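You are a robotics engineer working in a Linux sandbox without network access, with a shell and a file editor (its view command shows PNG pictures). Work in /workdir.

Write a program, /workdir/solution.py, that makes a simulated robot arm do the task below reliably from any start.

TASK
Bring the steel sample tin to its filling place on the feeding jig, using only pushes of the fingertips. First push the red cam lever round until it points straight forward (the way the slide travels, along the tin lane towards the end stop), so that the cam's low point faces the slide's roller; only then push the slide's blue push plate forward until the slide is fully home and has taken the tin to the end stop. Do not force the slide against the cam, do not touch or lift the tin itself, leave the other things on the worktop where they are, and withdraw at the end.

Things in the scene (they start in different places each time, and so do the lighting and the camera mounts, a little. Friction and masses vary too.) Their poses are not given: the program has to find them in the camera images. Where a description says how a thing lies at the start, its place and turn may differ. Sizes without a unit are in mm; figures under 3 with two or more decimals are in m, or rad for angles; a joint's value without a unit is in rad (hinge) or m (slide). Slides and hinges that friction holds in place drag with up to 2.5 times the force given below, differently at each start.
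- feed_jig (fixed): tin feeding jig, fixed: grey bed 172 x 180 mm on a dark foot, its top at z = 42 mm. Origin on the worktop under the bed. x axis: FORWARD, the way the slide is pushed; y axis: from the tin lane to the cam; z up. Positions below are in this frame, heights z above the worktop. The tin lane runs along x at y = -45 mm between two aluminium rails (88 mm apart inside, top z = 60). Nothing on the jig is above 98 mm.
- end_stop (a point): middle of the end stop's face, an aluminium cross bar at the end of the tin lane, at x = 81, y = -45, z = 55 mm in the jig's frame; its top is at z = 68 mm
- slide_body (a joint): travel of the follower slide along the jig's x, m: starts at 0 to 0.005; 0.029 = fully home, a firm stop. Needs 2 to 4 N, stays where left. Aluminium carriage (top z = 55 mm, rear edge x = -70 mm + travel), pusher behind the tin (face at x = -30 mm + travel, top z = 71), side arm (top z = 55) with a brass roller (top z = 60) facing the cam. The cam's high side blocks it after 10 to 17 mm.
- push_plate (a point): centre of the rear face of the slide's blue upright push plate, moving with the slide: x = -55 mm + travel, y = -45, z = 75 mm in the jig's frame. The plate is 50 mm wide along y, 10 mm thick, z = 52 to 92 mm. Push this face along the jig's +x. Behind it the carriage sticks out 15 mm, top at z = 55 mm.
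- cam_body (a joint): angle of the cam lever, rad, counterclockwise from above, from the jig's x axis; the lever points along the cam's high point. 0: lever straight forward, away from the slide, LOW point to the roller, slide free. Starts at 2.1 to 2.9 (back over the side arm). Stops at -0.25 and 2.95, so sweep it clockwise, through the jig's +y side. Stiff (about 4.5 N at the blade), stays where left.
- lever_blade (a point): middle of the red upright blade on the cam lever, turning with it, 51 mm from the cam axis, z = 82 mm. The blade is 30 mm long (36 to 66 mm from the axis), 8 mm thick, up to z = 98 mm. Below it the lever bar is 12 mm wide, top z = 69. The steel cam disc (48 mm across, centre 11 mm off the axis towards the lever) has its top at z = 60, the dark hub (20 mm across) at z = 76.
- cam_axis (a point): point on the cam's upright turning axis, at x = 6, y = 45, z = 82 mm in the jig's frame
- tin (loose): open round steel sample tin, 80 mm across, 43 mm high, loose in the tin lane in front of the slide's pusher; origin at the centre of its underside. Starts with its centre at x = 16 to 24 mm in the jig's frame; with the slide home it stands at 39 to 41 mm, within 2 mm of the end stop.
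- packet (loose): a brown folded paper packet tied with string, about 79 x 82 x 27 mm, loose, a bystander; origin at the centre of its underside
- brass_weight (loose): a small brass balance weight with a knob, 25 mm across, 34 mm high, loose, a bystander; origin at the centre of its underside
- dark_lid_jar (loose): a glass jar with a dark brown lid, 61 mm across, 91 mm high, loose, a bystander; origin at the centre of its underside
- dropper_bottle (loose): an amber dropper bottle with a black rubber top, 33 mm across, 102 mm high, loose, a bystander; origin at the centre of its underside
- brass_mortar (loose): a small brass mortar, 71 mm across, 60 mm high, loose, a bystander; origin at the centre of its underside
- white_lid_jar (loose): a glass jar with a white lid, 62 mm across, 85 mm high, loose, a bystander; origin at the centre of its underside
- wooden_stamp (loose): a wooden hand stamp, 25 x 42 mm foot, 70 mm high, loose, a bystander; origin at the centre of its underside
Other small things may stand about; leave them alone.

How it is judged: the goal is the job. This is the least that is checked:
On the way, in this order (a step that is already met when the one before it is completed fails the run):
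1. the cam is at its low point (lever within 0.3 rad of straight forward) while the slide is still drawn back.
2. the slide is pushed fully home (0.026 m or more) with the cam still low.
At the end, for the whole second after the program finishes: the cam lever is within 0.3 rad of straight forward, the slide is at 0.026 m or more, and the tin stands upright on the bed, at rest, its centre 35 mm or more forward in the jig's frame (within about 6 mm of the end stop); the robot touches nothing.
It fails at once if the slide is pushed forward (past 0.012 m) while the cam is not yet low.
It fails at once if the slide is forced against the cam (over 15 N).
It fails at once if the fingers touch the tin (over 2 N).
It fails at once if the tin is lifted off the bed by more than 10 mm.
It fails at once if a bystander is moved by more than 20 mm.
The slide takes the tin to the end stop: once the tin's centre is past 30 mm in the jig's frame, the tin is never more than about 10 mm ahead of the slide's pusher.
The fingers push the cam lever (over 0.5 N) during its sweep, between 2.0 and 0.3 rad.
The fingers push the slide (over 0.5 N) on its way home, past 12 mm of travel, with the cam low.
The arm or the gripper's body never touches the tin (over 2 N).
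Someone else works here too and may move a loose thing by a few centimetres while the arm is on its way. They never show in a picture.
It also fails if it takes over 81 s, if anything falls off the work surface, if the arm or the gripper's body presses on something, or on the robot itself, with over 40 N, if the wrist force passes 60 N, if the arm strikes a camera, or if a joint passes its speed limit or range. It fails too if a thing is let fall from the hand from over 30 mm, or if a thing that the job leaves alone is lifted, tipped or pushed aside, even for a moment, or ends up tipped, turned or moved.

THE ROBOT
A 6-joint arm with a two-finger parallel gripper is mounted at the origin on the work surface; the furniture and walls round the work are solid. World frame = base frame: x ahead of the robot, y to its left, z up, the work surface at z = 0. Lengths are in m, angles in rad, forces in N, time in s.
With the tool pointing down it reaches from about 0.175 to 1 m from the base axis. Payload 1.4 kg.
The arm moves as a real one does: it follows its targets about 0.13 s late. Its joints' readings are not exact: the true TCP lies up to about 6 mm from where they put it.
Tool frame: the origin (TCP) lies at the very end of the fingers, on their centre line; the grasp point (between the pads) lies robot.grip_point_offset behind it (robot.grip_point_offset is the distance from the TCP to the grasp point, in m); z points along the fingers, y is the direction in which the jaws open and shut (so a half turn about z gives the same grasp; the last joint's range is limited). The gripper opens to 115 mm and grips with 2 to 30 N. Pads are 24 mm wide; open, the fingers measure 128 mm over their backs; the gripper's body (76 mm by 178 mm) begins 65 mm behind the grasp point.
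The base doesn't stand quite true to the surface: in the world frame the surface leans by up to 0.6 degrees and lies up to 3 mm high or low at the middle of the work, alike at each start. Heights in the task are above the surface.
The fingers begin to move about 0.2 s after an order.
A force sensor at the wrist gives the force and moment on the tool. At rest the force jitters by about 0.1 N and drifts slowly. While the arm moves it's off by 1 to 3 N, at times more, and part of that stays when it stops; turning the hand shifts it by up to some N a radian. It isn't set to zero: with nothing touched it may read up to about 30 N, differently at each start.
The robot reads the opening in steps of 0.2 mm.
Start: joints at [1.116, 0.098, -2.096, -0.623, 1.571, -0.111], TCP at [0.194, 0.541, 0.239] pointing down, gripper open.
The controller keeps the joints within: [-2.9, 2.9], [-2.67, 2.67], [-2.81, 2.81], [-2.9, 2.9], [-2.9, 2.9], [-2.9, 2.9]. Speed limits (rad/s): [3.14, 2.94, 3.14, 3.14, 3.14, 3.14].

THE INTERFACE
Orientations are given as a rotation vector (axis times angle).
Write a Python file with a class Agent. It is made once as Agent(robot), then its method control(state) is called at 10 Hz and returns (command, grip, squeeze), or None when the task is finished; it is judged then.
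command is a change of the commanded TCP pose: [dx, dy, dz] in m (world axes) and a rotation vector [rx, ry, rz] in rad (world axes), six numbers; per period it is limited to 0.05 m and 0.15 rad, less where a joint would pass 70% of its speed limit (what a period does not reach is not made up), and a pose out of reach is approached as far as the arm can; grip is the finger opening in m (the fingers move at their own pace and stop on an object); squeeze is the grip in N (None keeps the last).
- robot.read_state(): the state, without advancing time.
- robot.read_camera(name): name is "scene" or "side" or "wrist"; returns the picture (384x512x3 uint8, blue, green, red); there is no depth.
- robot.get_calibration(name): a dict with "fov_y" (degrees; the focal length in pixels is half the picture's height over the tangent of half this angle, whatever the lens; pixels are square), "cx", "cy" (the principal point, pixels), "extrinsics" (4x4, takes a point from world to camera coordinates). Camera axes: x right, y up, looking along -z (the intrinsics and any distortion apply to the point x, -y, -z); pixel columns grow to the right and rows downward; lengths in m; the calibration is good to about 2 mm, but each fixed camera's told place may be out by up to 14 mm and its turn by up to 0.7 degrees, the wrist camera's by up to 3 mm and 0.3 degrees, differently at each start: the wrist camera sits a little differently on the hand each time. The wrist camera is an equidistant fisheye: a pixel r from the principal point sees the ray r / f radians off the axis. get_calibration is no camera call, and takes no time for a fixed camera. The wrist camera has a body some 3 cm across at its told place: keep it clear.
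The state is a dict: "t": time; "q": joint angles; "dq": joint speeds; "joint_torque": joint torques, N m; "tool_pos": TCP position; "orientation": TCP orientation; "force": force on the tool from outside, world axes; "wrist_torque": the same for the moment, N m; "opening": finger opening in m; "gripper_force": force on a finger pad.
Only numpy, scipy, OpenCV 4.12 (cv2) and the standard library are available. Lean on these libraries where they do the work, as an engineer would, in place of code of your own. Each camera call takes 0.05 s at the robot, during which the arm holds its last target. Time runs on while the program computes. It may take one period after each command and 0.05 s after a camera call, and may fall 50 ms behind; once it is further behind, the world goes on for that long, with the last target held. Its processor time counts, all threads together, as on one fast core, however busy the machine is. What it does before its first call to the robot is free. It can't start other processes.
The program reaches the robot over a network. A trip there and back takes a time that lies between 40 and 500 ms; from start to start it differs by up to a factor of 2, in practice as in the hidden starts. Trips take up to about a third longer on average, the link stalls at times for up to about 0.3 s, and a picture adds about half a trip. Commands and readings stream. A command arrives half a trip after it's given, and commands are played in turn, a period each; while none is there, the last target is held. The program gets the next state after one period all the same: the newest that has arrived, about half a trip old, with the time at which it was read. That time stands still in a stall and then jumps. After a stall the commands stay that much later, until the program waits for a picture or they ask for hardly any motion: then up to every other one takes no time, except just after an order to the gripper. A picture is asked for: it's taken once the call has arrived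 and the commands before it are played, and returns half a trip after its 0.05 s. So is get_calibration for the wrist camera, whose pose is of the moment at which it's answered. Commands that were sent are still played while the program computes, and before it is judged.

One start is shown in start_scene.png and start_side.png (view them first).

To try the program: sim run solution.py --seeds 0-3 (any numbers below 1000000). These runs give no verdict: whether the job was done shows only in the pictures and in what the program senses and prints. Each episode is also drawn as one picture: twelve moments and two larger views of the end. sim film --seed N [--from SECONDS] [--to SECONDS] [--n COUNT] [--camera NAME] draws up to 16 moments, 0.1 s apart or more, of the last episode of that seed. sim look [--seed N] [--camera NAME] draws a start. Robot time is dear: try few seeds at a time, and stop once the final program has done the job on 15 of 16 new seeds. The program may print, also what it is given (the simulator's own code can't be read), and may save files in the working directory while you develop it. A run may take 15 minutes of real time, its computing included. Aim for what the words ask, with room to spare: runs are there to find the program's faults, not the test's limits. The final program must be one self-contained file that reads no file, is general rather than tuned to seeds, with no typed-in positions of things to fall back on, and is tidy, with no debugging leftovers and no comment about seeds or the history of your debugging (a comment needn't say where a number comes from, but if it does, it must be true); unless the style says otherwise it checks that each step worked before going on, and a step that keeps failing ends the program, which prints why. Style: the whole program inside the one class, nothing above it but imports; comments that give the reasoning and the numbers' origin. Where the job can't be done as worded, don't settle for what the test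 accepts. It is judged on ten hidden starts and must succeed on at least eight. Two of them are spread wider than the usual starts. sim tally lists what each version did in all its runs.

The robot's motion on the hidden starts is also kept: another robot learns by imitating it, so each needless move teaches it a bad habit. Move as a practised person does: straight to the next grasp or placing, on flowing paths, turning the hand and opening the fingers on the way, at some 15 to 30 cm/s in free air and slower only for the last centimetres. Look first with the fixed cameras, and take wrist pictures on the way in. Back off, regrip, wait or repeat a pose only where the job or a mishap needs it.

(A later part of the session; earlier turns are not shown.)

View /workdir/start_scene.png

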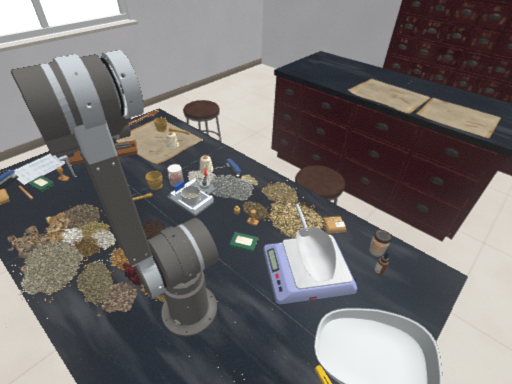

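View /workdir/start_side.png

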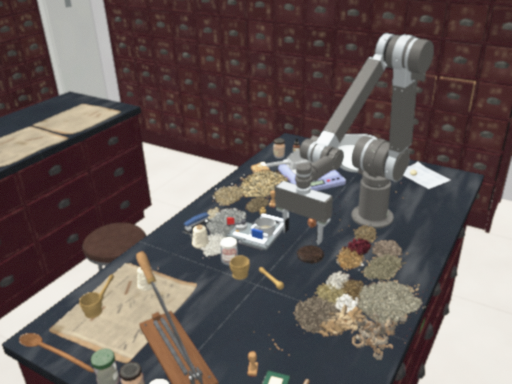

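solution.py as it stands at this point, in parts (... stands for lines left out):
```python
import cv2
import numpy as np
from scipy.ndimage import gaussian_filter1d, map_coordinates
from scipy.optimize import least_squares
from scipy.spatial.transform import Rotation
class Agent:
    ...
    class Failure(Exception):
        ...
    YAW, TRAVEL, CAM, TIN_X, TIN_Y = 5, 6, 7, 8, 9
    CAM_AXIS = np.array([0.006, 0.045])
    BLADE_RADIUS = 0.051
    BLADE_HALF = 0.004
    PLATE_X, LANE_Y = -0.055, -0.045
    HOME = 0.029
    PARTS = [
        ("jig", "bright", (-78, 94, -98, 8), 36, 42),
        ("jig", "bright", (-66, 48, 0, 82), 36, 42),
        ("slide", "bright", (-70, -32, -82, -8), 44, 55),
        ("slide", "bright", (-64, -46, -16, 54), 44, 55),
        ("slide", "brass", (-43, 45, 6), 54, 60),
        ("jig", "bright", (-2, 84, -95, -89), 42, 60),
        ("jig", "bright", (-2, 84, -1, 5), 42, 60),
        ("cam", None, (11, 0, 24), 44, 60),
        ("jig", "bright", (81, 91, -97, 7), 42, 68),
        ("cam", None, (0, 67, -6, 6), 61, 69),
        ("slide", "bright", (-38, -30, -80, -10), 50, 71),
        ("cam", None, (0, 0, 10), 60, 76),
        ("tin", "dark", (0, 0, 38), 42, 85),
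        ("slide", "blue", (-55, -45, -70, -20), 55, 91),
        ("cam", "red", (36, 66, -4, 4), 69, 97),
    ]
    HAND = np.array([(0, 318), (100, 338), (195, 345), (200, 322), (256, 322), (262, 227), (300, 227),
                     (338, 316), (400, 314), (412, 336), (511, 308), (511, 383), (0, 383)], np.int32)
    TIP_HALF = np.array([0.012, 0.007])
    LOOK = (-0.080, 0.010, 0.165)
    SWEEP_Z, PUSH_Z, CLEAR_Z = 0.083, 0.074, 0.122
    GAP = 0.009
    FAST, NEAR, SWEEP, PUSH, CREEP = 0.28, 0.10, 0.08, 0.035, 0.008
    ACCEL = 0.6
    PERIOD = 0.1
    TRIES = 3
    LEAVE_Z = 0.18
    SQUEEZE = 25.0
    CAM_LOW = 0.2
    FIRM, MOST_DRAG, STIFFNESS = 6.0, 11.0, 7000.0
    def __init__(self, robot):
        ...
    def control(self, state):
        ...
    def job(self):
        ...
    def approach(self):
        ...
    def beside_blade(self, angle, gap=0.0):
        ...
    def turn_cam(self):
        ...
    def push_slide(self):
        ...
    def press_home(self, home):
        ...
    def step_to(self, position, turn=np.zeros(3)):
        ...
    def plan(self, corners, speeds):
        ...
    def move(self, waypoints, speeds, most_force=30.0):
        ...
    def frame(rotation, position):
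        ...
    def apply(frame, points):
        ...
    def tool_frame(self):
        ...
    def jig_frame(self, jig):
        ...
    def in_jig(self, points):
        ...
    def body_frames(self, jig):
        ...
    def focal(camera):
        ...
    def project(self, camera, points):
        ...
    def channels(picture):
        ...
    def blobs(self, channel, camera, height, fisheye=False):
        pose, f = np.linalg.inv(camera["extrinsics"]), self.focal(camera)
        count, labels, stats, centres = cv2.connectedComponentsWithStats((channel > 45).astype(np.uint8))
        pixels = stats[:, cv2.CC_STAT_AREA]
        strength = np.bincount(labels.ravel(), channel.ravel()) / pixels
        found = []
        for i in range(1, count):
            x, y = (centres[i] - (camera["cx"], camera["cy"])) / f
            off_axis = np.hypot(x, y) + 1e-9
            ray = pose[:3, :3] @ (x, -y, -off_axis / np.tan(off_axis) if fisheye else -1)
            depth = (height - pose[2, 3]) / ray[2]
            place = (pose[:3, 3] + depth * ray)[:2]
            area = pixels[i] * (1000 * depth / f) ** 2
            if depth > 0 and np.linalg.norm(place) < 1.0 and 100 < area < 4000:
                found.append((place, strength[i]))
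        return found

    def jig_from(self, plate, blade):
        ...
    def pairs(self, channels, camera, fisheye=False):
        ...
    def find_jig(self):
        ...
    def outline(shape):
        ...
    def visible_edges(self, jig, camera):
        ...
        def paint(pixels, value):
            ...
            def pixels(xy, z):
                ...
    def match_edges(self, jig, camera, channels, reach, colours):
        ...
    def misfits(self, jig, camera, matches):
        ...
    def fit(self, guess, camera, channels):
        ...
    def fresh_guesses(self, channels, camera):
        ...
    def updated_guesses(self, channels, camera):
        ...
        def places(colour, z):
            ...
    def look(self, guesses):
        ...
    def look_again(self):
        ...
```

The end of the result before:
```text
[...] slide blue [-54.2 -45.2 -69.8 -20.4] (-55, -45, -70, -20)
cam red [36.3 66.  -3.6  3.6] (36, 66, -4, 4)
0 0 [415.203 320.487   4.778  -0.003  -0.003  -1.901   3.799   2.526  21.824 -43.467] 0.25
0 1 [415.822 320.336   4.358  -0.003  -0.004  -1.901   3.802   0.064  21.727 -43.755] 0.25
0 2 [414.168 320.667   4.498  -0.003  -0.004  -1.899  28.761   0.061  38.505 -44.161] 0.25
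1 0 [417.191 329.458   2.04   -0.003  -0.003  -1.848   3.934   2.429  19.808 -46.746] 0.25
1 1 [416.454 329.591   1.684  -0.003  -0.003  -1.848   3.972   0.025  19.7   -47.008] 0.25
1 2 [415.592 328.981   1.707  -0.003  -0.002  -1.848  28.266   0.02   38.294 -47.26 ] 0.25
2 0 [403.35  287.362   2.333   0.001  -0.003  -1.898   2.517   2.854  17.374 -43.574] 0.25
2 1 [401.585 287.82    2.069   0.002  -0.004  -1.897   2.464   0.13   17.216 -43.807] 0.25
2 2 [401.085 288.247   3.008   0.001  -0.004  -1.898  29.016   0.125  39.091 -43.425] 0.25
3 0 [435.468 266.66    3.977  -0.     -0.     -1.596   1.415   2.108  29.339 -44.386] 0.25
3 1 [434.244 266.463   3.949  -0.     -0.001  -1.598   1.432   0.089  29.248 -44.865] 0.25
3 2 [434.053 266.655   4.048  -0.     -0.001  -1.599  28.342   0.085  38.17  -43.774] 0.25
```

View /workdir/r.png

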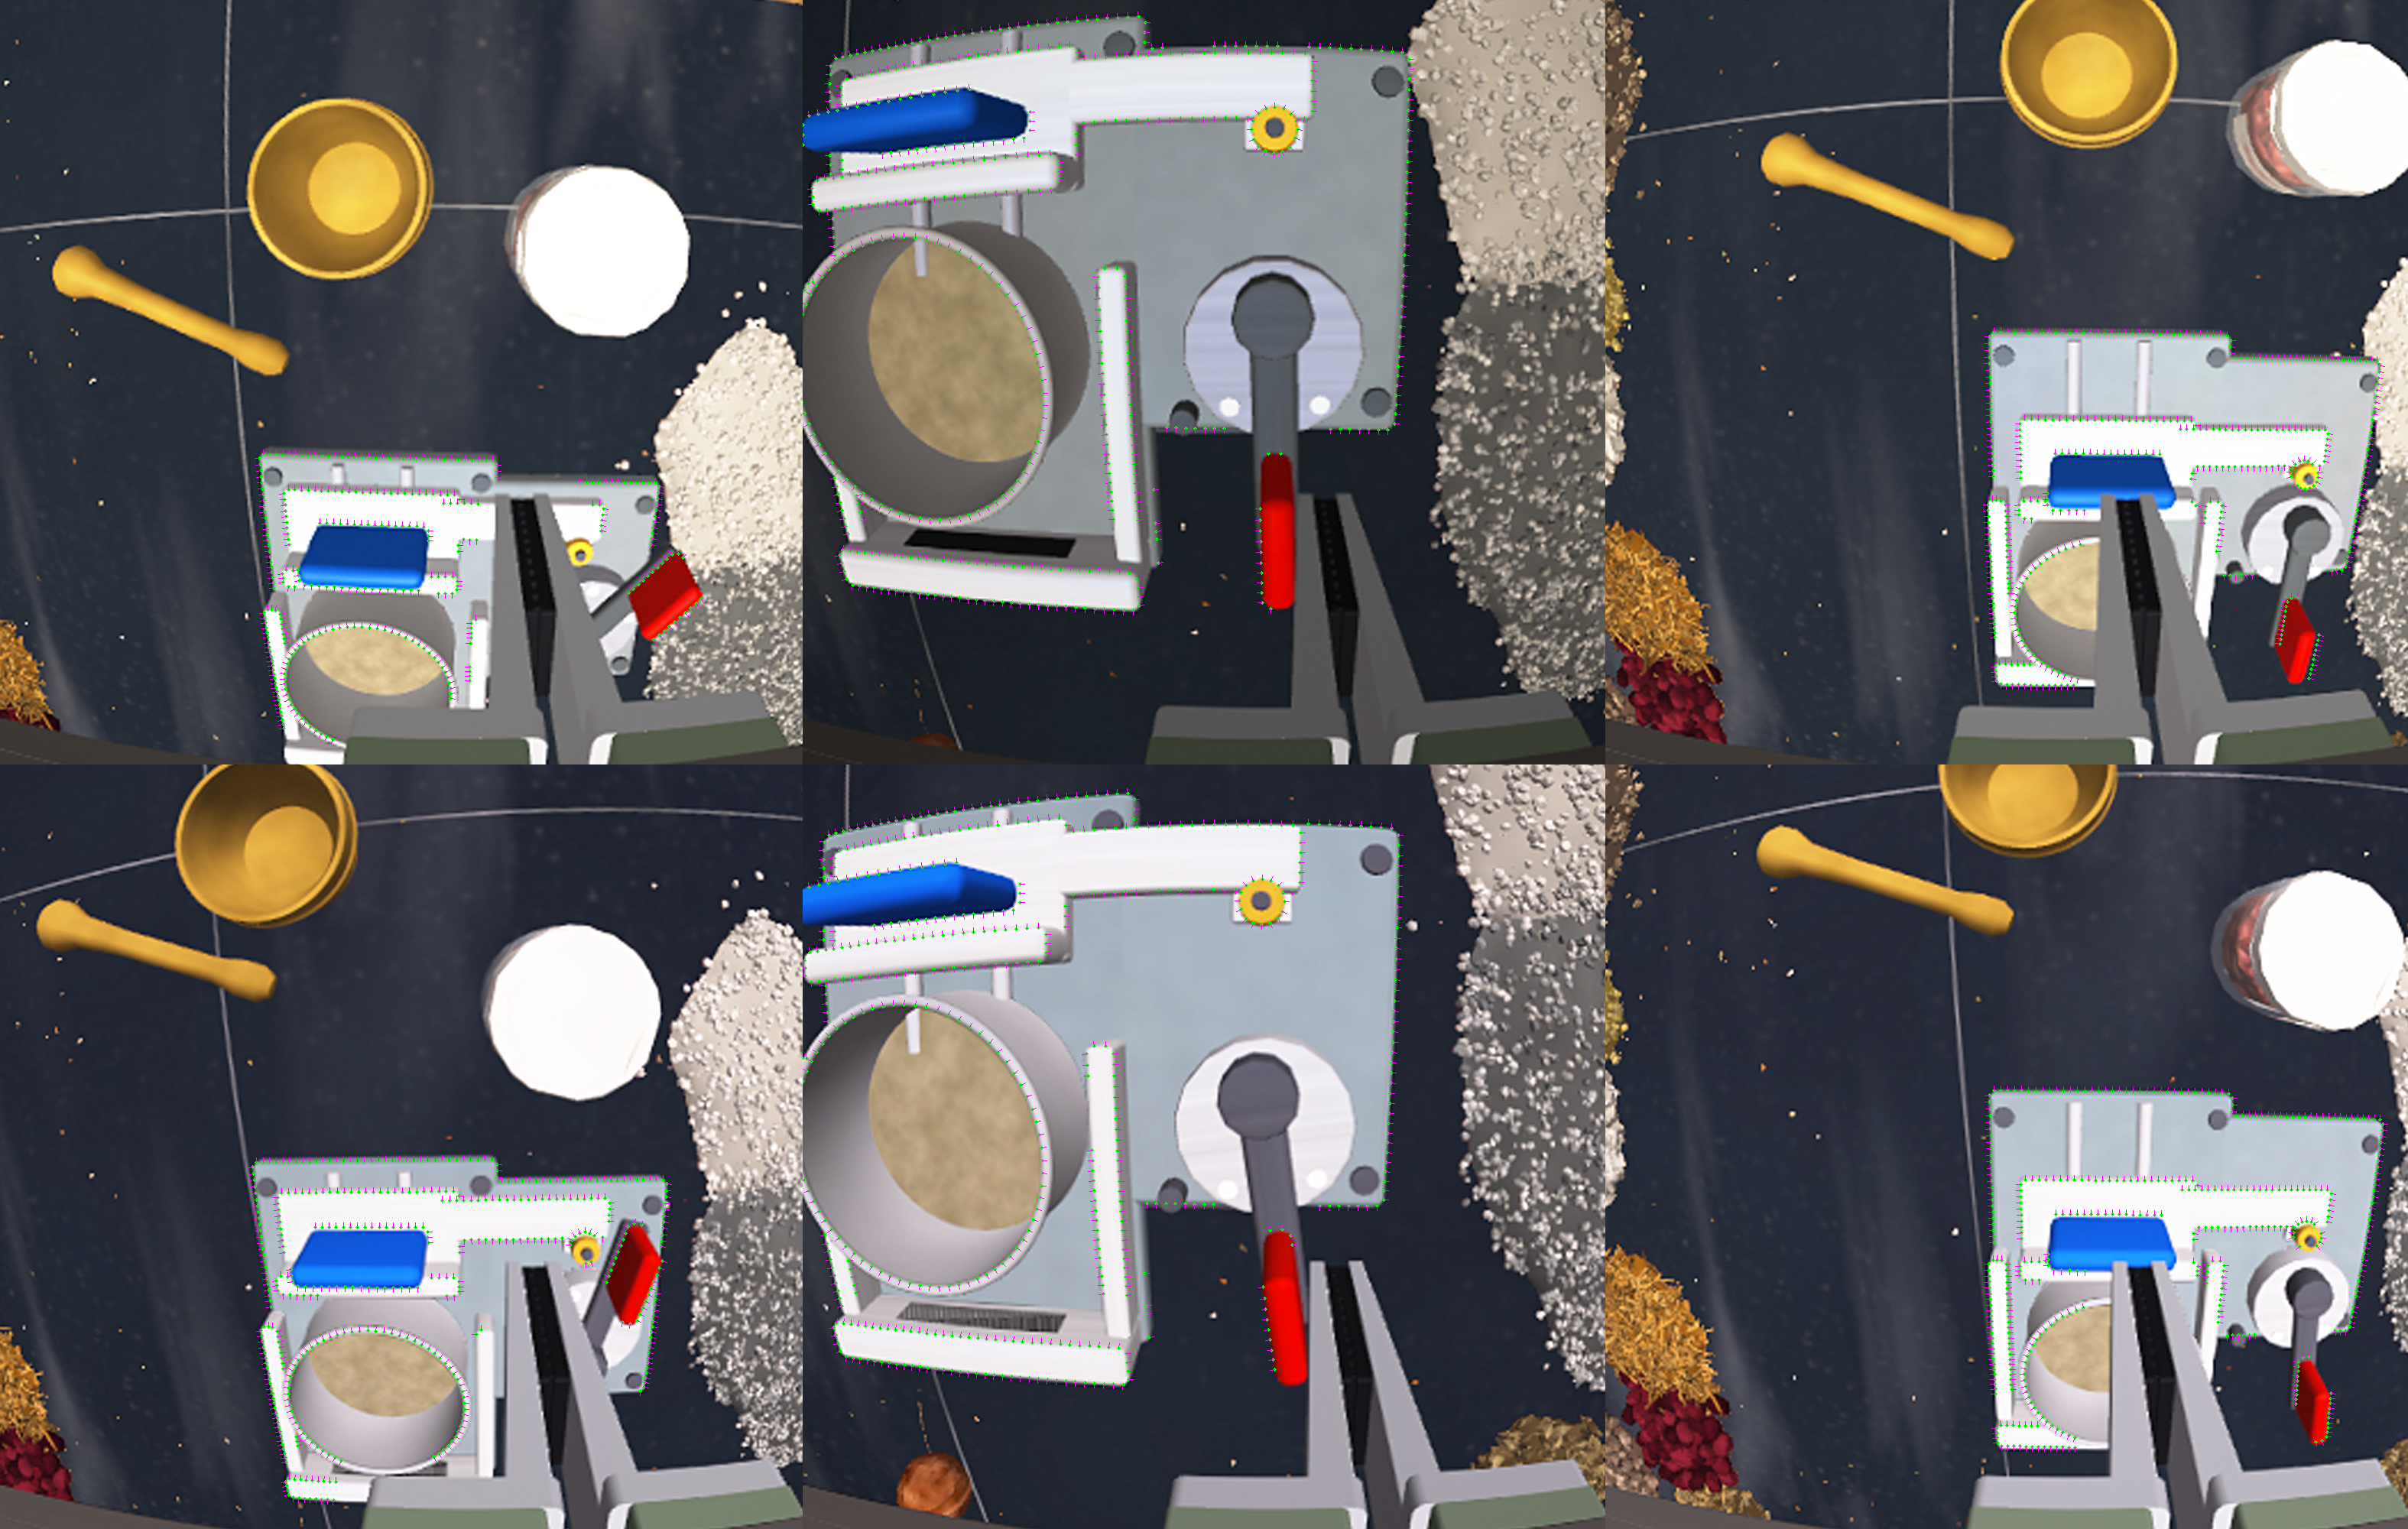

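```bash
cd /workdir; cat > solution.py <<'E'
import cv2
import numpy as np
from scipy.ndimage import gaussian_filter1d, map_coordinates
from scipy.optimize import least_squares
from scipy.spatial.transform import Rotation


class Agent:
    """Feeds the tin: sweeps the cam lever forward, then pushes the slide home, with shut fingers.

    The fixed cameras place the jig to a few centimetres by its blue plate and red blade. A model
    of the jig is then fitted to the edges in three wrist pictures: on the way in, at the end of
    the sweep, and after withdrawing. The last two check the push before them. The wrist camera
    rides on the hand, so the error in the arm's own position largely cancels out.

    The hand stays square to the jig, with the camera behind the fingers, where it overlooks the
    whole bed. Places are in the jig's frame, in m, unless said otherwise.
    """

    class Failure(Exception):
        """A step that cannot be done; the message says why."""

    # What is known of the jig is one vector: x, y, z, roll, pitch and yaw in the world, then the
    # slide's travel, the cam's angle and the tin's centre on the bed.
    YAW, TRAVEL, CAM, TIN_X, TIN_Y = 5, 6, 7, 8, 9

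    # From the task's description.
    CAM_AXIS = np.array([0.006, 0.045])
    BLADE_RADIUS, BLADE_HALF, BLADE_Z = 0.051, 0.004, 0.083
    PLATE_X, PLATE_HALF, PLATE_Z = -0.055, 0.005, 0.074  # the heights: middle of the coloured part
    LANE_Y, HOME = -0.045, 0.029
    START_TRAVEL, START_TIN = 0.0025, 0.020  # middle of the ranges; only where the fit sets out from
    TIN_AHEAD = 0.010  # a pushed tin's centre less the travel: pusher's face -30 mm, radius 40 mm
    MOST_DRAG = 11.0   # N: 2.5 times the slide's 4 N, and a little for the tin
    PERIOD = 0.1

    # The jig as upright prisms, in mm, lowest first: (body it moves with, colour by which it stands
    # out or None if it only hides others, box (x0, x1, y0, y1) or disc (x, y, radius), bottom, top).
    # Sizes are the description's, completed and refined from wrist pictures to where edges show.
    PARTS = [
        ("jig", "bright", (-76.5, 95, -96.7, 8.6), 36, 42),       # bed under the lane
        ("jig", "bright", (-66.5, 45.2, 0, 82.7), 36, 42),        # bed under the cam
        ("slide", "bright", (-70, -32, -82.8, -7.4), 44, 55),     # carriage
        ("slide", "bright", (-66, -48.4, -16, 54.7), 44, 55),     # side arm
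        ("slide", "brass", (-45, 45, 5.7), 54, 60),               # roller
        ("jig", "bright", (-5.2, 84, -97.2, -89.5), 42, 60),      # outer rail
        ("jig", "bright", (-5.2, 84, -0.7, 6.5), 42, 60),         # inner rail
        ("cam", None, (11, 0, 24), 44, 60),                       # cam disc
        ("jig", "bright", (81, 94.2, -96.8, 6.5), 42, 68),        # end stop
        ("cam", None, (0, 67, -6, 6), 61, 69),                    # lever bar
        ("slide", "bright", (-39, -30.6, -82.6, -7.5), 50, 71),   # pusher
        ("cam", None, (0, 0, 10), 60, 76),                        # hub
        ("tin", "dark", (0, 0, 37.4), 42, 85),                    # mouth of the tin
        ("slide", "blue", (-54.3, -45.3, -69.7, -20.3), 55, 91),  # push plate
        ("cam", "red", (36.3, 66, -3.6, 3.6), 69, 97),            # blade
    ]
    # The pixels that the shut hand covers in a wrist picture, traced with a margin.
    HAND = np.array([(0, 318), (100, 338), (195, 345), (200, 322), (256, 322), (262, 227), (300, 227),
                     (338, 316), (400, 314), (412, 336), (511, 308), (511, 383), (0, 383)], np.int32)

    TIP_HALF = np.array([0.012, 0.0065])     # the shut fingertips are 24 by (128 - 115) mm
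    SQUEEZE = 25.0                           # N: keeps them shut against the lever's sideways push
    LOOK = np.array([-0.080, 0.010, 0.165])  # from here they show between plate and blade, hiding neither
    CLEAR_Z = 0.122                          # 20 mm over the tallest thing described
    LEAVE_Z = 0.180                          # from here the tin shows beside the fingers
    GAP = 0.009                              # room left when coming down beside a part
    CAM_AIM = -0.06                          # the arm gives under the load, so the lever ends this short
    CAM_LOW = 0.2                            # rad: counts as forward, well within the 0.3 allowed
    STIFFNESS = 7000.0                       # N/m of the arm, measured against the slide's stop
    FIRM = 6.0                               # N over the drag that mean a stop: twice the sensor's error

    # m/s: in free air, down beside a part, on the lever, on the slide (slow enough for the tin to
    # stay with the pusher), and onto the stop.
    FAST, NEAR, SWEEP, PUSH, CREEP = 0.28, 0.10, 0.08, 0.035, 0.009
    ACCEL = 0.6
    TRIES = 3

    def __init__(self, robot):
        self.robot = robot
        self.outlines = [self.outline(part[2]) for part in self.PARTS]
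        self.history = []
        self.steps = self.job()

    def control(self, state):
        self.state = state
        self.history.append(state)
        command = next(self.steps, None)
        return None if command is None else (command, 0.0, self.SQUEEZE)

    # ---- The job: generators that yield one command a period

    def job(self):
        self.target = self.state["tool_pos"].copy()
        self.turn = Rotation.from_rotvec(self.state["orientation"])
        self.zero = self.state["force"].copy()
        # Asked once, at rest: from then on the camera's pose follows from the hand's, without a trip.
        self.wrist = self.robot.get_calibration("wrist")
        self.tool_to_camera = self.wrist["extrinsics"] @ self.tool_frame()
        try:
            self.jig = self.find_jig()
            yield from self.approach()
            yield from self.turn_cam()
            yield from self.push_slide()
            print(f"Done: lever at {self.jig[self.CAM]:.2f} rad, slide at {1000 * self.jig[self.TRAVEL]:.1f} mm, "
                  f"tin at {1000 * self.jig[self.TIN_X]:.1f} mm.")
        except self.Failure as why:
            print(f"Stopped: {why}.")
            if self.target[2] < self.CLEAR_Z:
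                yield from self.move([(*self.in_jig(self.target)[:2], self.LEAVE_Z)], [self.NEAR], np.inf)

    def approach(self):
        """Comes in behind the jig and measures it; failing that, from higher up for a wider view."""
        for attempt in range(self.TRIES):
            yield from self.move([self.LOOK + attempt * np.array([-0.015, 0, 0.04])], [self.FAST])
            if self.look(self.fresh_guesses):
                return
        raise self.Failure("the wrist camera does not find the jig where the fixed cameras put it")

    def beside_blade(self, angle, gap=0.0):
        """Where the fingertips are `gap` off the blade's counterclockwise face, the lever at `angle`."""
        along = np.array([np.cos(angle), np.sin(angle)])
        behind = np.array([-along[1], along[0]])
        offset = self.BLADE_HALF + self.TIP_HALF @ np.abs(behind) + gap
        return self.CAM_AXIS + self.BLADE_RADIUS * along + offset * behind

    def turn_cam(self):
        """Comes down behind the blade and sweeps it clockwise until it is seen to point forward."""
        aim, lift = self.CAM_AIM, []
        for _ in range(self.TRIES):
            start = self.beside_blade(self.jig[self.CAM], self.GAP)
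            over = lift + [(*start, self.CLEAR_Z)]
            arc = [(*self.beside_blade(angle), self.BLADE_Z) for angle in np.linspace(self.jig[self.CAM], aim, 30)]
            yield from self.move(over + [(*start, self.BLADE_Z)] + arc,
                                 [self.FAST] * len(over) + [self.NEAR] + [self.SWEEP] * len(arc))
            self.look_again()
            if self.jig[self.CAM] < self.CAM_LOW:  # the lever's own stop keeps it from going too far
                return
            aim, lift = aim - 0.08, [(*self.in_jig(self.target)[:2], self.CLEAR_Z)]
        raise self.Failure(f"the cam lever stays at {self.jig[self.CAM]:.2f} rad, so the slide is left alone")

    def push_slide(self):
        """Hops over to behind the plate, pushes it onto its stop, withdraws and checks the result."""
        touch = self.PLATE_X - self.TIP_HALF[0]  # the hand's x on the plate at no travel
        home = touch + self.HOME
        lift = [(*self.beside_blade(self.jig[self.CAM], self.GAP), self.CLEAR_Z)]
        for _ in range(self.TRIES):
            start = touch + self.jig[self.TRAVEL] - self.GAP
            over = lift + [(start, self.LANE_Y, self.CLEAR_Z)]
            # The camera's place on the hand may be 3 mm out, so the last 4 mm go by feel.
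            push = [(x, self.LANE_Y, self.PLATE_Z) for x in (start, home - 0.004)]
            yield from self.move(over + push, [self.FAST] * len(over) + [self.NEAR, self.PUSH])
            felt = yield from self.press_home(home)
            yield from self.move([(home - self.GAP, self.LANE_Y, self.PLATE_Z + 0.003),
                                  (home - 2 * self.GAP, self.LANE_Y, self.LEAVE_Z)], [self.NEAR, self.FAST], np.inf)
            self.look_again()
            if abs(self.jig[self.CAM]) > 0.3:
                raise self.Failure("the cam lever no longer points forward")
            # The picture gives the travel to about 1 mm; it gets more leeway if the stop was felt too.
            if self.jig[self.TRAVEL] > self.HOME - (0.002 if felt else 0.001):
                if not self.tin_seen or self.jig[self.TIN_X] < self.HOME + self.TIN_AHEAD - 0.003:
                    raise self.Failure("the slide is home, but the tin is not seen at the end stop")
                return
            lift = []
        raise self.Failure(f"the slide stays at {1000 * self.jig[self.TRAVEL]:.0f} mm, short of home")

    def press_home(self, home):
        """Creeps forward, for 4 s at most, until the stop is felt; returns whether it was.

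        Readings come too late to limit the force by reacting to it. Instead the target is kept so
        little ahead of the measured position that the arm's own give limits it, whatever the delay.
        """
        forward = self.jig_frame(self.jig)[:3, 0]
        for _ in range(round(4 / self.PERIOD)):
            recent = self.history[-50:]
            x, _, z = self.in_jig(np.array([state["tool_pos"] for state in recent])).T
            push = (self.zero - [state["force"] for state in recent]) @ forward
            # The drag is read between 18 and 6 mm short of home, sensor offset and all.
            sliding = (x > home - 0.018) & (x < home - 0.006) & (z < self.PLATE_Z + 0.004)
            drag = np.median(push[sliding]) if sliding.any() else self.MOST_DRAG
            if x[-1] > home - 0.006 and push[-1] > drag + self.FIRM:
                return True
            furthest = np.clip(x[-1] + (drag + 2 * self.FIRM) / self.STIFFNESS, home - 0.001, home + 0.009)
            step = np.clip(furthest - self.in_jig(self.target)[0], 0, self.CREEP * self.PERIOD)
            yield self.step_to(self.target + step * forward)
        return False

    # ---- Motion

    def step_to(self, position, turn=(0.0, 0.0, 0.0)):
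        """The command that takes the target to a world position; keeps track of the target."""
        command = np.r_[position - self.target, turn]
        self.target = position
        self.turn = Rotation.from_rotvec(turn) * self.turn
        return command

    def move(self, waypoints, speeds, most_force=30.0):
        """One flowing move, each leg at its own top speed, squaring the hand to the jig on the way.

        The force limit is half the wrist's, and well over the 11 N that the stiffest lever needs.
        """
        corners = np.vstack([self.target, self.apply(self.jig_frame(self.jig), np.array(waypoints))])
        path, done = self.plan(corners, speeds)
        square = Rotation.from_euler("yz", [np.pi, self.jig[self.YAW]])
        turn = (square * self.turn.inv()).as_rotvec()
        for position, share in zip(path, np.diff(done, prepend=0)):
            yield self.step_to(position, turn * share)
            if np.linalg.norm(self.state["force"] - self.zero) > most_force:
                yield self.step_to(self.state["tool_pos"].copy())  # takes the load off
                raise self.Failure(f"the hand met something that does not give way at {most_force:.0f} N")

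    def plan(self, corners, speeds):
        """Rounds off a polyline and times it: the position and the share covered at each period."""
        ends = np.r_[0, np.cumsum(np.linalg.norm(np.diff(corners, axis=0), axis=1))]
        s = np.linspace(0, ends[-1], int(1000 * ends[-1]) + 3)  # a sample each mm
        path = np.column_stack([np.interp(s, ends, c) for c in corners.T])
        speed = np.asarray(speeds)[np.searchsorted(ends[1:-1], s)]

        # Corners are wide in free air and tight near the jig; odd padding keeps both ends in place.
        pad = 50
        padded = np.pad(path, ((pad, pad), (0, 0)), "reflect", reflect_type="odd")
        tight, wide = (gaussian_filter1d(padded, mm, axis=0)[pad:-pad] for mm in (3, 12))
        free = gaussian_filter1d((speed >= self.FAST).astype(float), 5, mode="nearest")
        path = tight + free[:, None] * (wide - tight)

        # The highest speed that keeps to ACCEL round the bends and along the path, from rest to rest.
        legs = np.diff(path, axis=0)
        length = np.linalg.norm(legs, axis=1) + 1e-9
        bend = np.linalg.norm(np.diff(legs / length[:, None], axis=0), axis=1) / length[1:]
        speed = np.r_[0, np.minimum(speed[1:-1], np.sqrt(self.ACCEL / (bend + 1e-6))), 0]
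        s = np.r_[0, np.cumsum(length)]
        speed = np.sqrt(np.min(speed ** 2 + 2 * self.ACCEL * np.abs(s - s[:, None]), axis=1))
        t = np.r_[0, np.cumsum(2 * length / (speed[1:] + speed[:-1]))]

        # Averaging over three periods softens the end, so the lagging arm is nearly still for a picture.
        ticks = np.arange(0, t[-1] + 2 * self.PERIOD, self.PERIOD)
        done = np.mean([np.interp(ticks + k * self.PERIOD, t, s) for k in (-1, 0, 1)], axis=0)
        return np.column_stack([np.interp(done, s, c) for c in path.T]), done / s[-1]

    # ---- Geometry

    @staticmethod
    def frame(rotation, position):
        matrix = np.eye(4)
        matrix[:3, :3], matrix[:3, 3] = rotation.as_matrix(), position
        return matrix

    @staticmethod
    def apply(frame, points):
        return points @ frame[:3, :3].T + frame[:3, 3]

    def tool_frame(self):
        return self.frame(Rotation.from_rotvec(self.state["orientation"]), self.state["tool_pos"])

    def jig_frame(self, jig):
        return self.frame(Rotation.from_euler("xyz", jig[3:6]), jig[:3])

    def in_jig(self, points):
        return self.apply(np.linalg.inv(self.jig_frame(self.jig)), points)

    def body_frames(self, jig):
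        base, still = self.jig_frame(jig), Rotation.identity()
        return {"jig": base,
                "slide": base @ self.frame(still, (jig[self.TRAVEL], 0, 0)),
                "cam": base @ self.frame(Rotation.from_rotvec([0, 0, jig[self.CAM]]), (*self.CAM_AXIS, 0)),
                "tin": base @ self.frame(still, (jig[self.TIN_X], jig[self.TIN_Y], 0))}

    @staticmethod
    def focal(camera):
        return 384 / 2 / np.tan(np.radians(camera["fov_y"]) / 2)

    def project(self, camera, points):
        """World points to pixels of the wrist camera, an equidistant fisheye."""
        local = self.apply(camera["extrinsics"], points) * (1, -1, -1)
        off_axis = np.hypot(local[:, 0], local[:, 1]) + 1e-12
        scale = self.focal(camera) * np.arctan2(off_axis, local[:, 2]) / off_axis
        return local[:, :2] * scale[:, None] + (camera["cx"], camera["cy"])

    # ---- Finding the jig roughly, by colour

    @staticmethod
    def channels(picture):
        """One picture for each colour in PARTS, high where that colour is; orange does not count as red."""
        b, g, r = cv2.split(picture.astype(np.float32))
        grey = (b + g + r) / 3
        return {"bright": grey, "dark": -grey, "brass": (r + g) / 2 - b,
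                "blue": b - (r + g) / 2, "red": r - np.maximum(g, b) - np.abs(g - b)}

    def blobs(self, channel, camera, height, fisheye):
        """(World x and y at `height`, strength) of patches within reach, sized like the plate or blade."""
        pose, f = np.linalg.inv(camera["extrinsics"]), self.focal(camera)
        # 50 lies above the bluish worktop and below the plate seen through haze.
        count, labels, stats, centres = cv2.connectedComponentsWithStats((channel > 50).astype(np.uint8))
        found = []
        for i in range(1, count):
            x, y = (centres[i] - (camera["cx"], camera["cy"])) / f
            off_axis = np.hypot(x, y) + 1e-9
            ray = pose[:3, :3] @ (x, -y, -off_axis / np.tan(off_axis) if fisheye else -1)
            depth = (height - pose[2, 3]) / ray[2]
            place = (pose[:3, 3] + depth * ray)[:2]
            square_mm = stats[i, cv2.CC_STAT_AREA] * (1000 * depth / f) ** 2
            if depth > 0 and np.linalg.norm(place) < 1.0 and 100 < square_mm < 4000:
                found.append((place, channel[labels == i].max()))
        return found

    def pairs(self, channels, camera, fisheye=False):
        """(Strength, places) of blue and red patches as far apart as plate and blade start: 10 to 14 cm."""
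        return [(blue * red, np.array([plate, blade]))
                for plate, blue in self.blobs(channels["blue"], camera, self.PLATE_Z, fisheye)
                for blade, red in self.blobs(channels["red"], camera, self.BLADE_Z, fisheye)
                if 0.08 < np.linalg.norm(blade - plate) < 0.16]

    def jig_from(self, plate, blade):
        """The jig at its start: the two parts' distance gives the cam's angle, their bearing the yaw."""
        angles = np.linspace(1.9, 2.95, 50)
        middle = np.array([self.PLATE_X + self.PLATE_HALF + self.START_TRAVEL, self.LANE_Y])
        spans = self.CAM_AXIS + self.BLADE_RADIUS * np.c_[np.cos(angles), np.sin(angles)] - middle
        seen = blade - plate
        k = np.argmin(np.abs(np.linalg.norm(spans, axis=1) - np.linalg.norm(seen)))
        yaw = np.arctan2(seen[1], seen[0]) - np.arctan2(spans[k, 1], spans[k, 0])
        origin = (*plate, 0) - Rotation.from_euler("z", yaw).apply((*middle, 0))
        return np.r_[origin, 0, 0, yaw, self.START_TRAVEL, angles[k], self.START_TIN, self.LANE_Y]

    def find_jig(self):
        """The most vivid pair in the fixed cameras; one that both see scores for both, and is averaged."""
        scene, side = (self.pairs(self.channels(self.robot.read_camera(name)), self.robot.get_calibration(name))
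                       for name in ("scene", "side"))
        # Looking slantwise from afar, each camera may be some 4 cm out on the worktop.
        both = [(score_a + score_b, (a + b) / 2) for score_a, a in scene for score_b, b in side
                if np.linalg.norm(a - b, axis=1).max() < 0.09]
        found = both + scene + side
        if not found:
            raise self.Failure("neither fixed camera shows the jig's blue plate and red blade")
        return self.jig_from(*max(found, key=lambda pair: pair[0])[1])

    def fresh_guesses(self, channels, camera):
        """Jigs that a wrist picture's colours suggest, the nearest to the fixed cameras' one first."""
        jigs = [self.jig_from(*places) for _, places in self.pairs(channels, camera, fisheye=True)]
        return sorted(jigs, key=lambda jig: np.linalg.norm(jig[:2] - self.jig[:2]))[:3]

    def updated_guesses(self, channels, camera):
        """The known jig, with its lever and slide wherever their colours now are."""
        guess = self.jig.copy()

        def places(colour, height):
            z = guess[2] + height
            return [self.in_jig(np.r_[place, z])[:2] for place, _ in self.blobs(channels[colour], camera, z, True)]

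        for place in places("red", self.BLADE_Z):
            x, y = place - self.CAM_AXIS
            if abs(np.hypot(x, y) - self.BLADE_RADIUS) < 0.02:
                guess[self.CAM] = np.pi / 2 - np.arctan2(x, y)  # wraps round outside the lever's range
        for place in places("blue", self.PLATE_Z):
            x, y = place - (self.PLATE_X + self.PLATE_HALF, self.LANE_Y)
            if -0.01 < x < self.HOME + 0.01 and abs(y) < 0.025:
                guess[self.TRAVEL] = x
        guess[self.TIN_X] = max(guess[self.TIN_X], guess[self.TRAVEL] + self.TIN_AHEAD)
        guess[self.TIN_Y] = self.LANE_Y
        return [guess]

    # ---- Measuring the jig, by its edges in a wrist picture

    def look(self, guesses):
        """Takes a wrist picture and adopts the first guess that fits it; returns whether one did."""
        channels = self.channels(self.robot.read_camera("wrist"))
        self.state = self.robot.read_state()
        camera = dict(self.wrist, extrinsics=self.tool_to_camera @ np.linalg.inv(self.tool_frame()))
        for guess in guesses(channels, camera):
            jig, agreement = self.fit(guess, camera, channels)
            if agreement["bright"] > 0.55 and min(agreement["red"], agreement["blue"]) > 0.3:
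                self.jig, self.tin_seen = jig, agreement["dark"] > 0.5
                return True
        return False

    def look_again(self):
        if not any(self.look(self.updated_guesses) for _ in range(self.TRIES)):
            raise self.Failure("the wrist camera cannot make out the jig to check the last push")

    def fit(self, guess, camera, channels):
        """The jig that best explains the edges, and for each colour the share of its edges found there."""
        # How far each figure of a guess may be out; this also holds what the picture does not show.
        spread = np.array([0.005, 0.005, 0.004, 0.003, 0.003, 0.04, 0.003, 0.1, 0.006, 0.004])
        jig = guess
        # The unmistakable coloured parts go first; the search then narrows, so like edges are not confused.
        for reach, colours in ((10, ("blue", "red", "brass")), (7, channels), (4, channels), (2, channels)):
            edges = [edge for edge in self.visible_edges(jig, camera) if edge["colour"] in colours]
            if not edges:
                return guess, dict.fromkeys(channels, 0.0)
            found = [self.find_edge(channels[edge["colour"]], edge["pixels"], edge["out"], reach) for edge in edges]
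            seen, sharp = (np.concatenate(column) for column in zip(*found))
            out = np.vstack([edge["out"] for edge in edges])

            def misfits(change):
                frames = self.body_frames(guess + change * spread)
                points = np.vstack([self.apply(frames[edge["body"]], edge["points"]) for edge in edges])
                return np.sum((self.project(camera, points) - seen) * out, axis=1)

            best = least_squares(lambda change: np.r_[misfits(change)[sharp], 0.5 * change], (jig - guess) / spread,
                                 loss="cauchy", f_scale=reach / 4, ftol=1e-3, max_nfev=12).x
            jig = guess + best * spread
        good = sharp & (np.abs(misfits(best)) < 1.5)
        colour = np.concatenate([[edge["colour"]] * len(edge["points"]) for edge in edges])
        # A part with fewer than ten points in view cannot score in full.
        return jig, {c: good[colour == c].sum() / max(10, np.sum(colour == c)) for c in channels}

    @staticmethod
    def find_edge(channel, pixels, out, reach):
        """Where the colour falls most steeply outwards, within `reach` of each pixel, and if it is sharp."""
        offsets = np.arange(-reach - 2, reach + 2.1, 0.25)  # quarter pixels, 8 to spare at each end
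        line = pixels[:, None] + offsets[:, None] * out[:, None]
        profile = map_coordinates(channel, [line[..., 1], line[..., 0]], order=1, mode="nearest")
        fall = -gaussian_filter1d(profile, 2.5, order=1)[:, 8:-8] / 0.25  # levels a pixel
        return pixels + offsets[8 + fall.argmax(axis=1), None] * out, fall.max(axis=1) > 6

    @staticmethod
    def outline(shape):
        """Points (m) about 3 mm apart round a disc or box given in mm, and their outward normals."""
        if len(shape) == 3:
            angles = np.linspace(0, 2 * np.pi, max(16, 2 * int(shape[2])), endpoint=False)
            normals = np.c_[np.cos(angles), np.sin(angles)]
            return (shape[:2] + shape[2] * normals) / 1000, normals
        x0, x1, y0, y1 = shape
        corners = np.array([(x0, y0), (x1, y0), (x1, y1), (x0, y1)], float)
        points, normals = [], []
        for a, b in zip(corners, np.roll(corners, -1, axis=0)):
            length = np.linalg.norm(b - a)
            along = (b - a) / length
            for s in np.linspace(2, length - 2, max(2, round(length / 3))):  # off the rounded corners
                points.append(a + s * along)
                normals.append((along[1], -along[0]))
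        return np.array(points) / 1000, np.array(normals)

    def visible_edges(self, jig, camera):
        """Each part's outline as far as it is in view: its points, their pixels, and the way out of it."""
        heights = np.zeros((384, 512), np.uint8)  # the height of the part that shows at each pixel

        def paint(pixels, height):
            cv2.fillConvexPoly(heights, cv2.convexHull(np.round(pixels).astype(np.int32)), height)

        def show(body, xy, mm):
            return self.project(camera, self.apply(frames[body], np.c_[xy, mm * np.full(len(xy), 0.001)]))

        frames, edges = self.body_frames(jig), []
        for (body, colour, _, bottom, top), (points, normals) in zip(self.PARTS, self.outlines):
            face = show(body, points, top)
            paint(np.vstack([face, show(body, points, bottom)]), top - 1)
            paint(face, top)
            z = np.full(len(points), top)
            if colour in ("blue", "red", "brass"):
                # These are coloured down their sides too, so towards the camera they end at the foot.
                eye = np.linalg.inv(camera["extrinsics"] @ frames[body])[:2, 3]
                z[np.sum((eye - points) * normals, axis=1) > 0] = bottom
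            if colour:
                pixels = show(body, points, z)
                along = show(body, points + 0.001 * normals[:, ::-1] * (-1, 1), z) - pixels
                out = along[:, ::-1] * (-1, 1) / np.linalg.norm(along, axis=1, keepdims=True)
                edges.append((body, colour, top, np.c_[points, z / 1000], pixels, out))
        cv2.fillPoly(heights, [self.HAND], 255)
        for body, colour, top, points, pixels, out in edges:
            inside, outside = (map_coordinates(heights, (pixels + k * out).T[::-1], order=0, cval=255)
                               for k in (-2, 3))
            keep = (inside <= top) & (outside < top)
            if keep.any():
                yield dict(body=body, colour=colour, points=points[keep], pixels=pixels[keep], out=out[keep])
E
cat > replay.py <<'E'
import pickle,glob,sys,numpy as np,cv2
from solution import Agent
np.set_printoptions(precision=2,suppress=True,linewidth=190)
rng=np.random.default_rng(0); S=np.array([1e3,1e3,1e3,1,1,1,1e3,1,1e3,1e3])
D={'plain':lambda i:i,'dark':lambda i:i*.65,'haze':lambda i:i*.65+70,'bright':lambda i:i*1.25,'noisy':lambda i:cv2.GaussianBlur(i,(0,0),.9)+rng.normal(0,5,i.shape),'bluish':lambda i:i*[1.1,1,.9]}
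for f in sorted(glob.glob('data/r*')):
    L=pickle.load(open(f,'rb')); P=L['pics']; W=[p for p in P if p[0]=='wrist'][:3]
    for n,g in D.items():
        G=lambda i:np.clip(g(i.astype(np.float32)),0,255).astype(np.uint8)
        class Rb:
            def read_camera(n): return G(w[1] if n=='wrist' else P[n=='side'][1])
            def read_state(): return w[2]
            def get_calibration(n): return P[n=='side'][3]
        a=Agent(Rb); a.state=L['fits'][0][1]; a.wrist=L['fits'][0][2]; a.tool_to_camera=a.wrist['extrinsics']@a.tool_frame()
        Q=[];of=a.fit
        def fit(*x): r=of(*x);Q.append([r[1][c] for c in('bright','red','blue','dark')]);return r
        a.fit=fit; c=a.jig=a.find_jig(); J=[];ok=[]
        for k,w in enumerate(W): ok.append(a.look(a.updated_guesses if k else a.fresh_guesses)); J.append(a.jig*S)
        J=np.array(J)
        if n=='plain': J0=J;print(J)
        print(n,ok,'coarse err',(c*S-J0[0])[[0,1,5]],'dev',abs(J-J0).max(0)[[0,1,2,6,7,8]],'minq',np.min(Q,0))
E
python3 replay.py
```

```text
[[415.27 320.65   4.75   0.    -0.    -1.9    3.96   2.53  22.36 -43.35]
 [415.75 320.27   4.15  -0.    -0.01  -1.9    3.97   0.06  21.87 -43.88]
 [413.79 320.08   4.37  -0.01  -0.02  -1.9   29.13   0.05  28.87 -49.94]]
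plain [True, True, True] coarse err [-2.05 21.71  0.02] dev [0. 0. 0. 0. 0. 0.] minq [0.95 1.   0.92 0.54]
dark [True, True, True] coarse err [ 0.4  24.53  0.  ] dev [0.01 0.01 0.   0.01 0.   0.01] minq [0.95 1.   0.92 0.54]
haze [True, True, True] coarse err [ 0.4  24.53  0.  ] dev [0.01 0.01 0.01 0.01 0.   0.02] minq [0.95 1.   0.92 0.54]
bright [True, True, True] coarse err [-3.01 21.42  0.  ] dev [0.03 0.23 0.16 0.47 0.   9.6 ] minq [0.81 1.   0.79 1.  ]
noisy [True, True, True] coarse err [-0.15 23.    0.05] dev [0.11 0.4  0.08 0.55 0.01 9.8 ] minq [0.94 1.   0.92 1.  ]
bluish [True, True, True] coarse err [-0.87 22.63  0.06] dev [0.04 0.09 0.09 0.08 0.   9.65] minq [0.95 1.   0.92 1.  ]
[[417.36 329.55   2.22  -0.    -0.    -1.85   3.97   2.43  20.19 -46.64]
 [416.39 329.55   1.52  -0.    -0.01  -1.85   4.23   0.03  19.93 -47.04]
 [415.4  328.66   1.71  -0.    -0.01  -1.85  28.43  -0.03  38.13 -47.25]]
plain [True, True, True] coarse err [12.7  23.19  0.04] dev [0. 0. 0. 0. 0. 0.] minq [0.97 1.   0.89 1.  ]
dark [True, True, True] coarse err [22.67 26.46 -0.03] dev [0.02 0.02 0.04 0.01 0.   0.02] minq [0.97 1.   0.89 1.  ]
haze [True, True, True] coarse err [22.67 26.46 -0.03] dev [0.02 0.02 0.04 0.01 0.   0.02] minq [0.97 1.   0.89 1.  ]
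bright [True, True, True] coarse err [10.28 26.7   0.02] dev [0.07 0.28 0.25 0.27 0.   0.22] minq [0.82 1.   0.89 1.  ]
noisy [True, True, True] coarse err [14.28 24.39  0.06] dev [0.06 0.14 0.13 0.14 0.   0.48] minq [0.96 1.   0.92 1.  ]
bluish [True, True, True] coarse err [ 9.67 26.97  0.02] dev [0.03 0.05 0.07 0.03 0.   0.03] minq [0.97 1.   0.92 1.  ]
[[403.81 288.45   2.38   0.    -0.01  -1.9    4.39   2.84  19.56 -43.78]
 [401.52 287.55   1.81   0.    -0.01  -1.9    2.44   0.14  17.22 -43.84]
 [400.89 288.04   3.62  -0.    -0.01  -1.9   29.27   0.11  38.84 -43.28]]
plain [True, True, True] coarse err [ 0.64 -2.37 -0.  ] dev [0. 0. 0. 0. 0. 0.] minq [0.95 0.75 0.89 1.  ]
dark [True, True, True] coarse err [ 1.64 -2.16 -0.  ] dev [0.02 0.03 0.03 0.03 0.   0.03] minq [0.93 0.75 0.89 1.  ]
haze [True, True, True] coarse err [ 1.64 -2.16 -0.  ] dev [0.03 0.03 0.03 0.02 0.   0.03] minq [0.93 0.75 0.87 1.  ]
bright [True, True, True] coarse err [-0.5  -2.7  -0.02] dev [0.13 0.48 0.12 1.07 0.   0.15] minq [0.69 0.75 0.89 1.  ]
noisy [True, True, True] coarse err [ 0.48 -2.41 -0.02] dev [0.08 0.14 0.05 0.32 0.   0.04] minq [0.93 0.75 0.92 1.  ]
bluish [True, True, True] coarse err [ 1.07 -3.5   0.  ] dev [0.04 0.21 0.07 0.21 0.   0.08] minq [0.93 0.79 0.89 1.  ]
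[[435.61 266.86   4.1    0.     0.    -1.6    1.53   2.11  29.84 -44.4 ]
 [434.18 266.41   3.79  -0.    -0.    -1.6    1.48   0.09  29.24 -44.85]
 [434.04 266.69   4.18   0.    -0.    -1.6   28.49   0.08  38.12 -43.73]]
plain [True, True, True] coarse err [-1.51 30.97 -0.02] dev [0. 0. 0. 0. 0. 0.] minq [0.94 0.9  0.92 1.  ]
dark [True, True, True] coarse err [-1.18 27.99  0.02] dev [0.02 0.05 0.07 0.01 0.   0.09] minq [0.93 0.9  0.92 1.  ]
haze [True, True, True] coarse err [-1.18 27.99  0.02] dev [0.02 0.05 0.05 0.01 0.   0.08] minq [0.93 0.9  0.92 1.  ]
bright [True, True, True] coarse err [-2.31 31.44 -0.02] dev [0.05 0.16 0.25 0.14 0.   0.24] minq [0.93 0.9  0.92 1.  ]
noisy [True, True, True] coarse err [ 0.91 32.46  0.03] dev [0.09 0.18 0.13 0.15 0.   0.64] minq [0.92 0.9  0.92 1.  ]
bluish [True, True, True] coarse err [-0.04 34.57  0.06] dev [ 4.39  5.58 14.85  0.74  0.08 32.05] minq [0.59 0.83 0.45 0.09]
```

```bash
cd /workdir; python3 - <<'E'
s=open('solution.py').read()
def rep(a,b):
    global s
    assert a in s,a
    s=s.replace(a,b)
rep('''        """One picture for each colour in PARTS, high where that colour is; orange does not count as red."""
''','''        """One picture for each colour in PARTS, whose level falls at the edge of such a part."""
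''')
rep('''        return {"bright": grey, "dark": -grey, "brass": (r + g) / 2 - b,
                "blue": b - (r + g) / 2, "red": r - np.maximum(g, b) - np.abs(g - b)}
''','''        thin_lines = cv2.morphologyEx(grey, cv2.MORPH_TOPHAT, np.ones((5, 5), np.uint8))
        return {"bright": grey,
                "rimmed": -thin_lines,                         # the tin's thin rim, not the broad bars by it
                "brass": (r + g) / 2 - b,
                "blue": b - 1.15 * (r + g) / 2,                # not the pale bed in a bluish light
                "red": r - np.maximum(g, b) - np.abs(g - b)}   # not orange or brown
''')
rep('("tin", "dark", (0, 0, 37.4), 42, 85),  ','("tin", "rimmed", (0, 0, 37.4), 42, 85),')
rep('agreement["dark"] > 0.5','agreement["rimmed"] > 0.4')
rep('# 50 lies','# 45 lies'); rep('channel > 50','channel > 45')
rep('''        return found

    def pairs''','''        return sorted(found, key=lambda blob: blob[1])

    def pairs''')
rep('''of patches within reach, sized like the plate or blade."""''','''of plate- or blade-sized patches in reach, weakest first."""''')
rep('wherever their colours now are."""','where their colours are now strongest."""')
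rep('> 0.55 and min(agreement["red"], agreement["blue"]) > 0.3','> 0.6 and min(agreement["red"], agreement["blue"]) > 0.5')
rep('ftol=1e-3, max_nfev=12','ftol=1e-5, max_nfev=25')
open('solution.py','w').write(s)
E
sed -i "s/'blue','dark')/'blue','rimmed')/" replay.py; time python3 replay.py
```

```text
[[415.27 320.65   4.75   0.    -0.    -1.9    3.97   2.53  22.41 -43.33]
 [415.76 320.25   4.17  -0.    -0.01  -1.9    3.99   0.06  21.86 -43.9 ]
 [413.82 320.15   4.41  -0.01  -0.02  -1.9   29.1    0.05  38.83 -44.12]]
plain [True, True, True] coarse err [-2.49 21.45  0.01] dev [0. 0. 0. 0. 0. 0.] minq [0.95 1.   0.92 0.87]
dark [True, True, True] coarse err [ 0.56 24.79  0.01] dev [0.02 0.01 0.01 0.01 0.   0.03] minq [0.95 1.   0.92 0.86]
haze [True, True, True] coarse err [ 3.58 20.41  0.03] dev [0.02 0.02 0.02 0.02 0.   0.04] minq [0.95 1.   0.92 0.86]
bright [True, True, True] coarse err [-3.32 21.7   0.  ] dev [0.05 0.23 0.08 0.49 0.   0.11] minq [0.8  1.   0.79 0.84]
noisy [True, True, True] coarse err [ 0.3  23.15  0.04] dev [0.11 0.41 0.06 0.55 0.01 0.85] minq [0.93 1.   0.92 0.83]
bluish [True, True, True] coarse err [-0.08 22.86  0.05] dev [0.04 0.08 0.1  0.09 0.   0.05] minq [0.95 1.   0.92 0.87]
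[[417.37 329.54   2.3   -0.    -0.    -1.85   3.99   2.43  20.22 -46.7 ]
 [416.38 329.56   1.55  -0.    -0.01  -1.85   4.24   0.03  20.01 -46.98]
 [415.39 328.67   1.69  -0.01  -0.01  -1.85  28.43  -0.03  38.16 -47.29]]
plain [True, True, True] coarse err [13.48 20.91  0.04] dev [0. 0. 0. 0. 0. 0.] minq [0.97 1.   0.89 0.91]
dark [True, True, True] coarse err [21.64 27.99 -0.05] dev [0.01 0.01 0.04 0.   0.   0.02] minq [0.97 1.   0.89 0.81]
haze [True, True, True] coarse err [23.92 28.88 -0.11] dev [0.01 0.02 0.04 0.01 0.   0.02] minq [0.97 1.   0.89 0.81]
bright [True, True, True] coarse err [11.55 23.64  0.04] dev [0.07 0.28 0.2  0.29 0.   0.2 ] minq [0.82 1.   0.89 0.77]
noisy [True, True, True] coarse err [11.57 23.61  0.06] dev [0.07 0.17 0.13 0.13 0.   0.57] minq [0.96 1.   0.92 0.78]
bluish [True, True, True] coarse err [10.59 26.67  0.02] dev [0.01 0.04 0.03 0.04 0.   0.02] minq [0.97 1.   0.92 0.91]
[[403.83 288.47   2.48   0.    -0.01  -1.9    4.37   2.84  19.51 -43.72]
 [401.51 287.54   1.82   0.    -0.01  -1.9    2.46   0.13  17.12 -43.8 ]
 [400.89 288.06   3.61  -0.    -0.01  -1.9   29.26   0.11  38.91 -43.33]]
plain [True, True, True] coarse err [ 0.3  -2.73 -0.02] dev [0. 0. 0. 0. 0. 0.] minq [0.95 0.75 0.89 0.95]
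dark [True, True, True] coarse err [ 1.09 -2.21 -0.01] dev [0.   0.01 0.02 0.02 0.   0.08] minq [0.94 0.75 0.87 0.86]
haze [True, True, True] coarse err [-0.12 -1.08 -0.02] dev [0.01 0.03 0.03 0.03 0.   0.03] minq [0.94 0.75 0.87 0.9 ]
bright [True, True, True] coarse err [-1.9  -1.47 -0.03] dev [0.13 0.5  0.12 1.11 0.   0.73] minq [0.69 0.75 0.89 0.72]
noisy [True, True, True] coarse err [ 0.81 -2.3  -0.01] dev [0.08 0.17 0.03 0.28 0.   0.28] minq [0.93 0.75 0.89 0.72]
bluish [True, True, True] coarse err [ 0.37 -2.96 -0.01] dev [0.07 0.27 0.06 0.21 0.   0.06] minq [0.94 0.75 0.87 0.93]
[[435.6  266.86   4.14   0.     0.    -1.6    1.56   2.11  29.86 -44.52]
 [434.17 266.4    3.79  -0.    -0.    -1.6    1.5    0.09  29.31 -44.84]
 [434.04 266.66   4.18   0.    -0.    -1.6   28.51   0.08  38.21 -43.81]]
plain [True, True, True] coarse err [-0.45 28.65 -0.  ] dev [0. 0. 0. 0. 0. 0.] minq [0.94 0.9  0.92 0.85]
dark [True, True, True] coarse err [ 5.3  29.64  0.02] dev [0.01 0.03 0.04 0.01 0.   0.08] minq [0.93 0.9  0.92 0.82]
haze [True, True, True] coarse err [11.29 30.43  0.04] dev [0.02 0.03 0.05 0.02 0.   0.06] minq [0.93 0.9  0.92 0.82]
bright [True, True, True] coarse err [-2.03 31.33 -0.02] dev [0.05 0.14 0.26 0.14 0.   0.2 ] minq [0.93 0.9  0.92 0.79]
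noisy [True, True, True] coarse err [ 1.31 31.22  0.02] dev [0.06 0.09 0.12 0.17 0.   0.62] minq [0.92 0.9  0.92 0.93]
bluish [True, True, True] coarse err [-0.92 32.67  0.01] dev [0.02 0.03 0.02 0.03 0.   0.08] minq [0.94 0.9  0.92 0.85]

real	0m5.966s
user	0m5.604s
sys	0m0.505s
```

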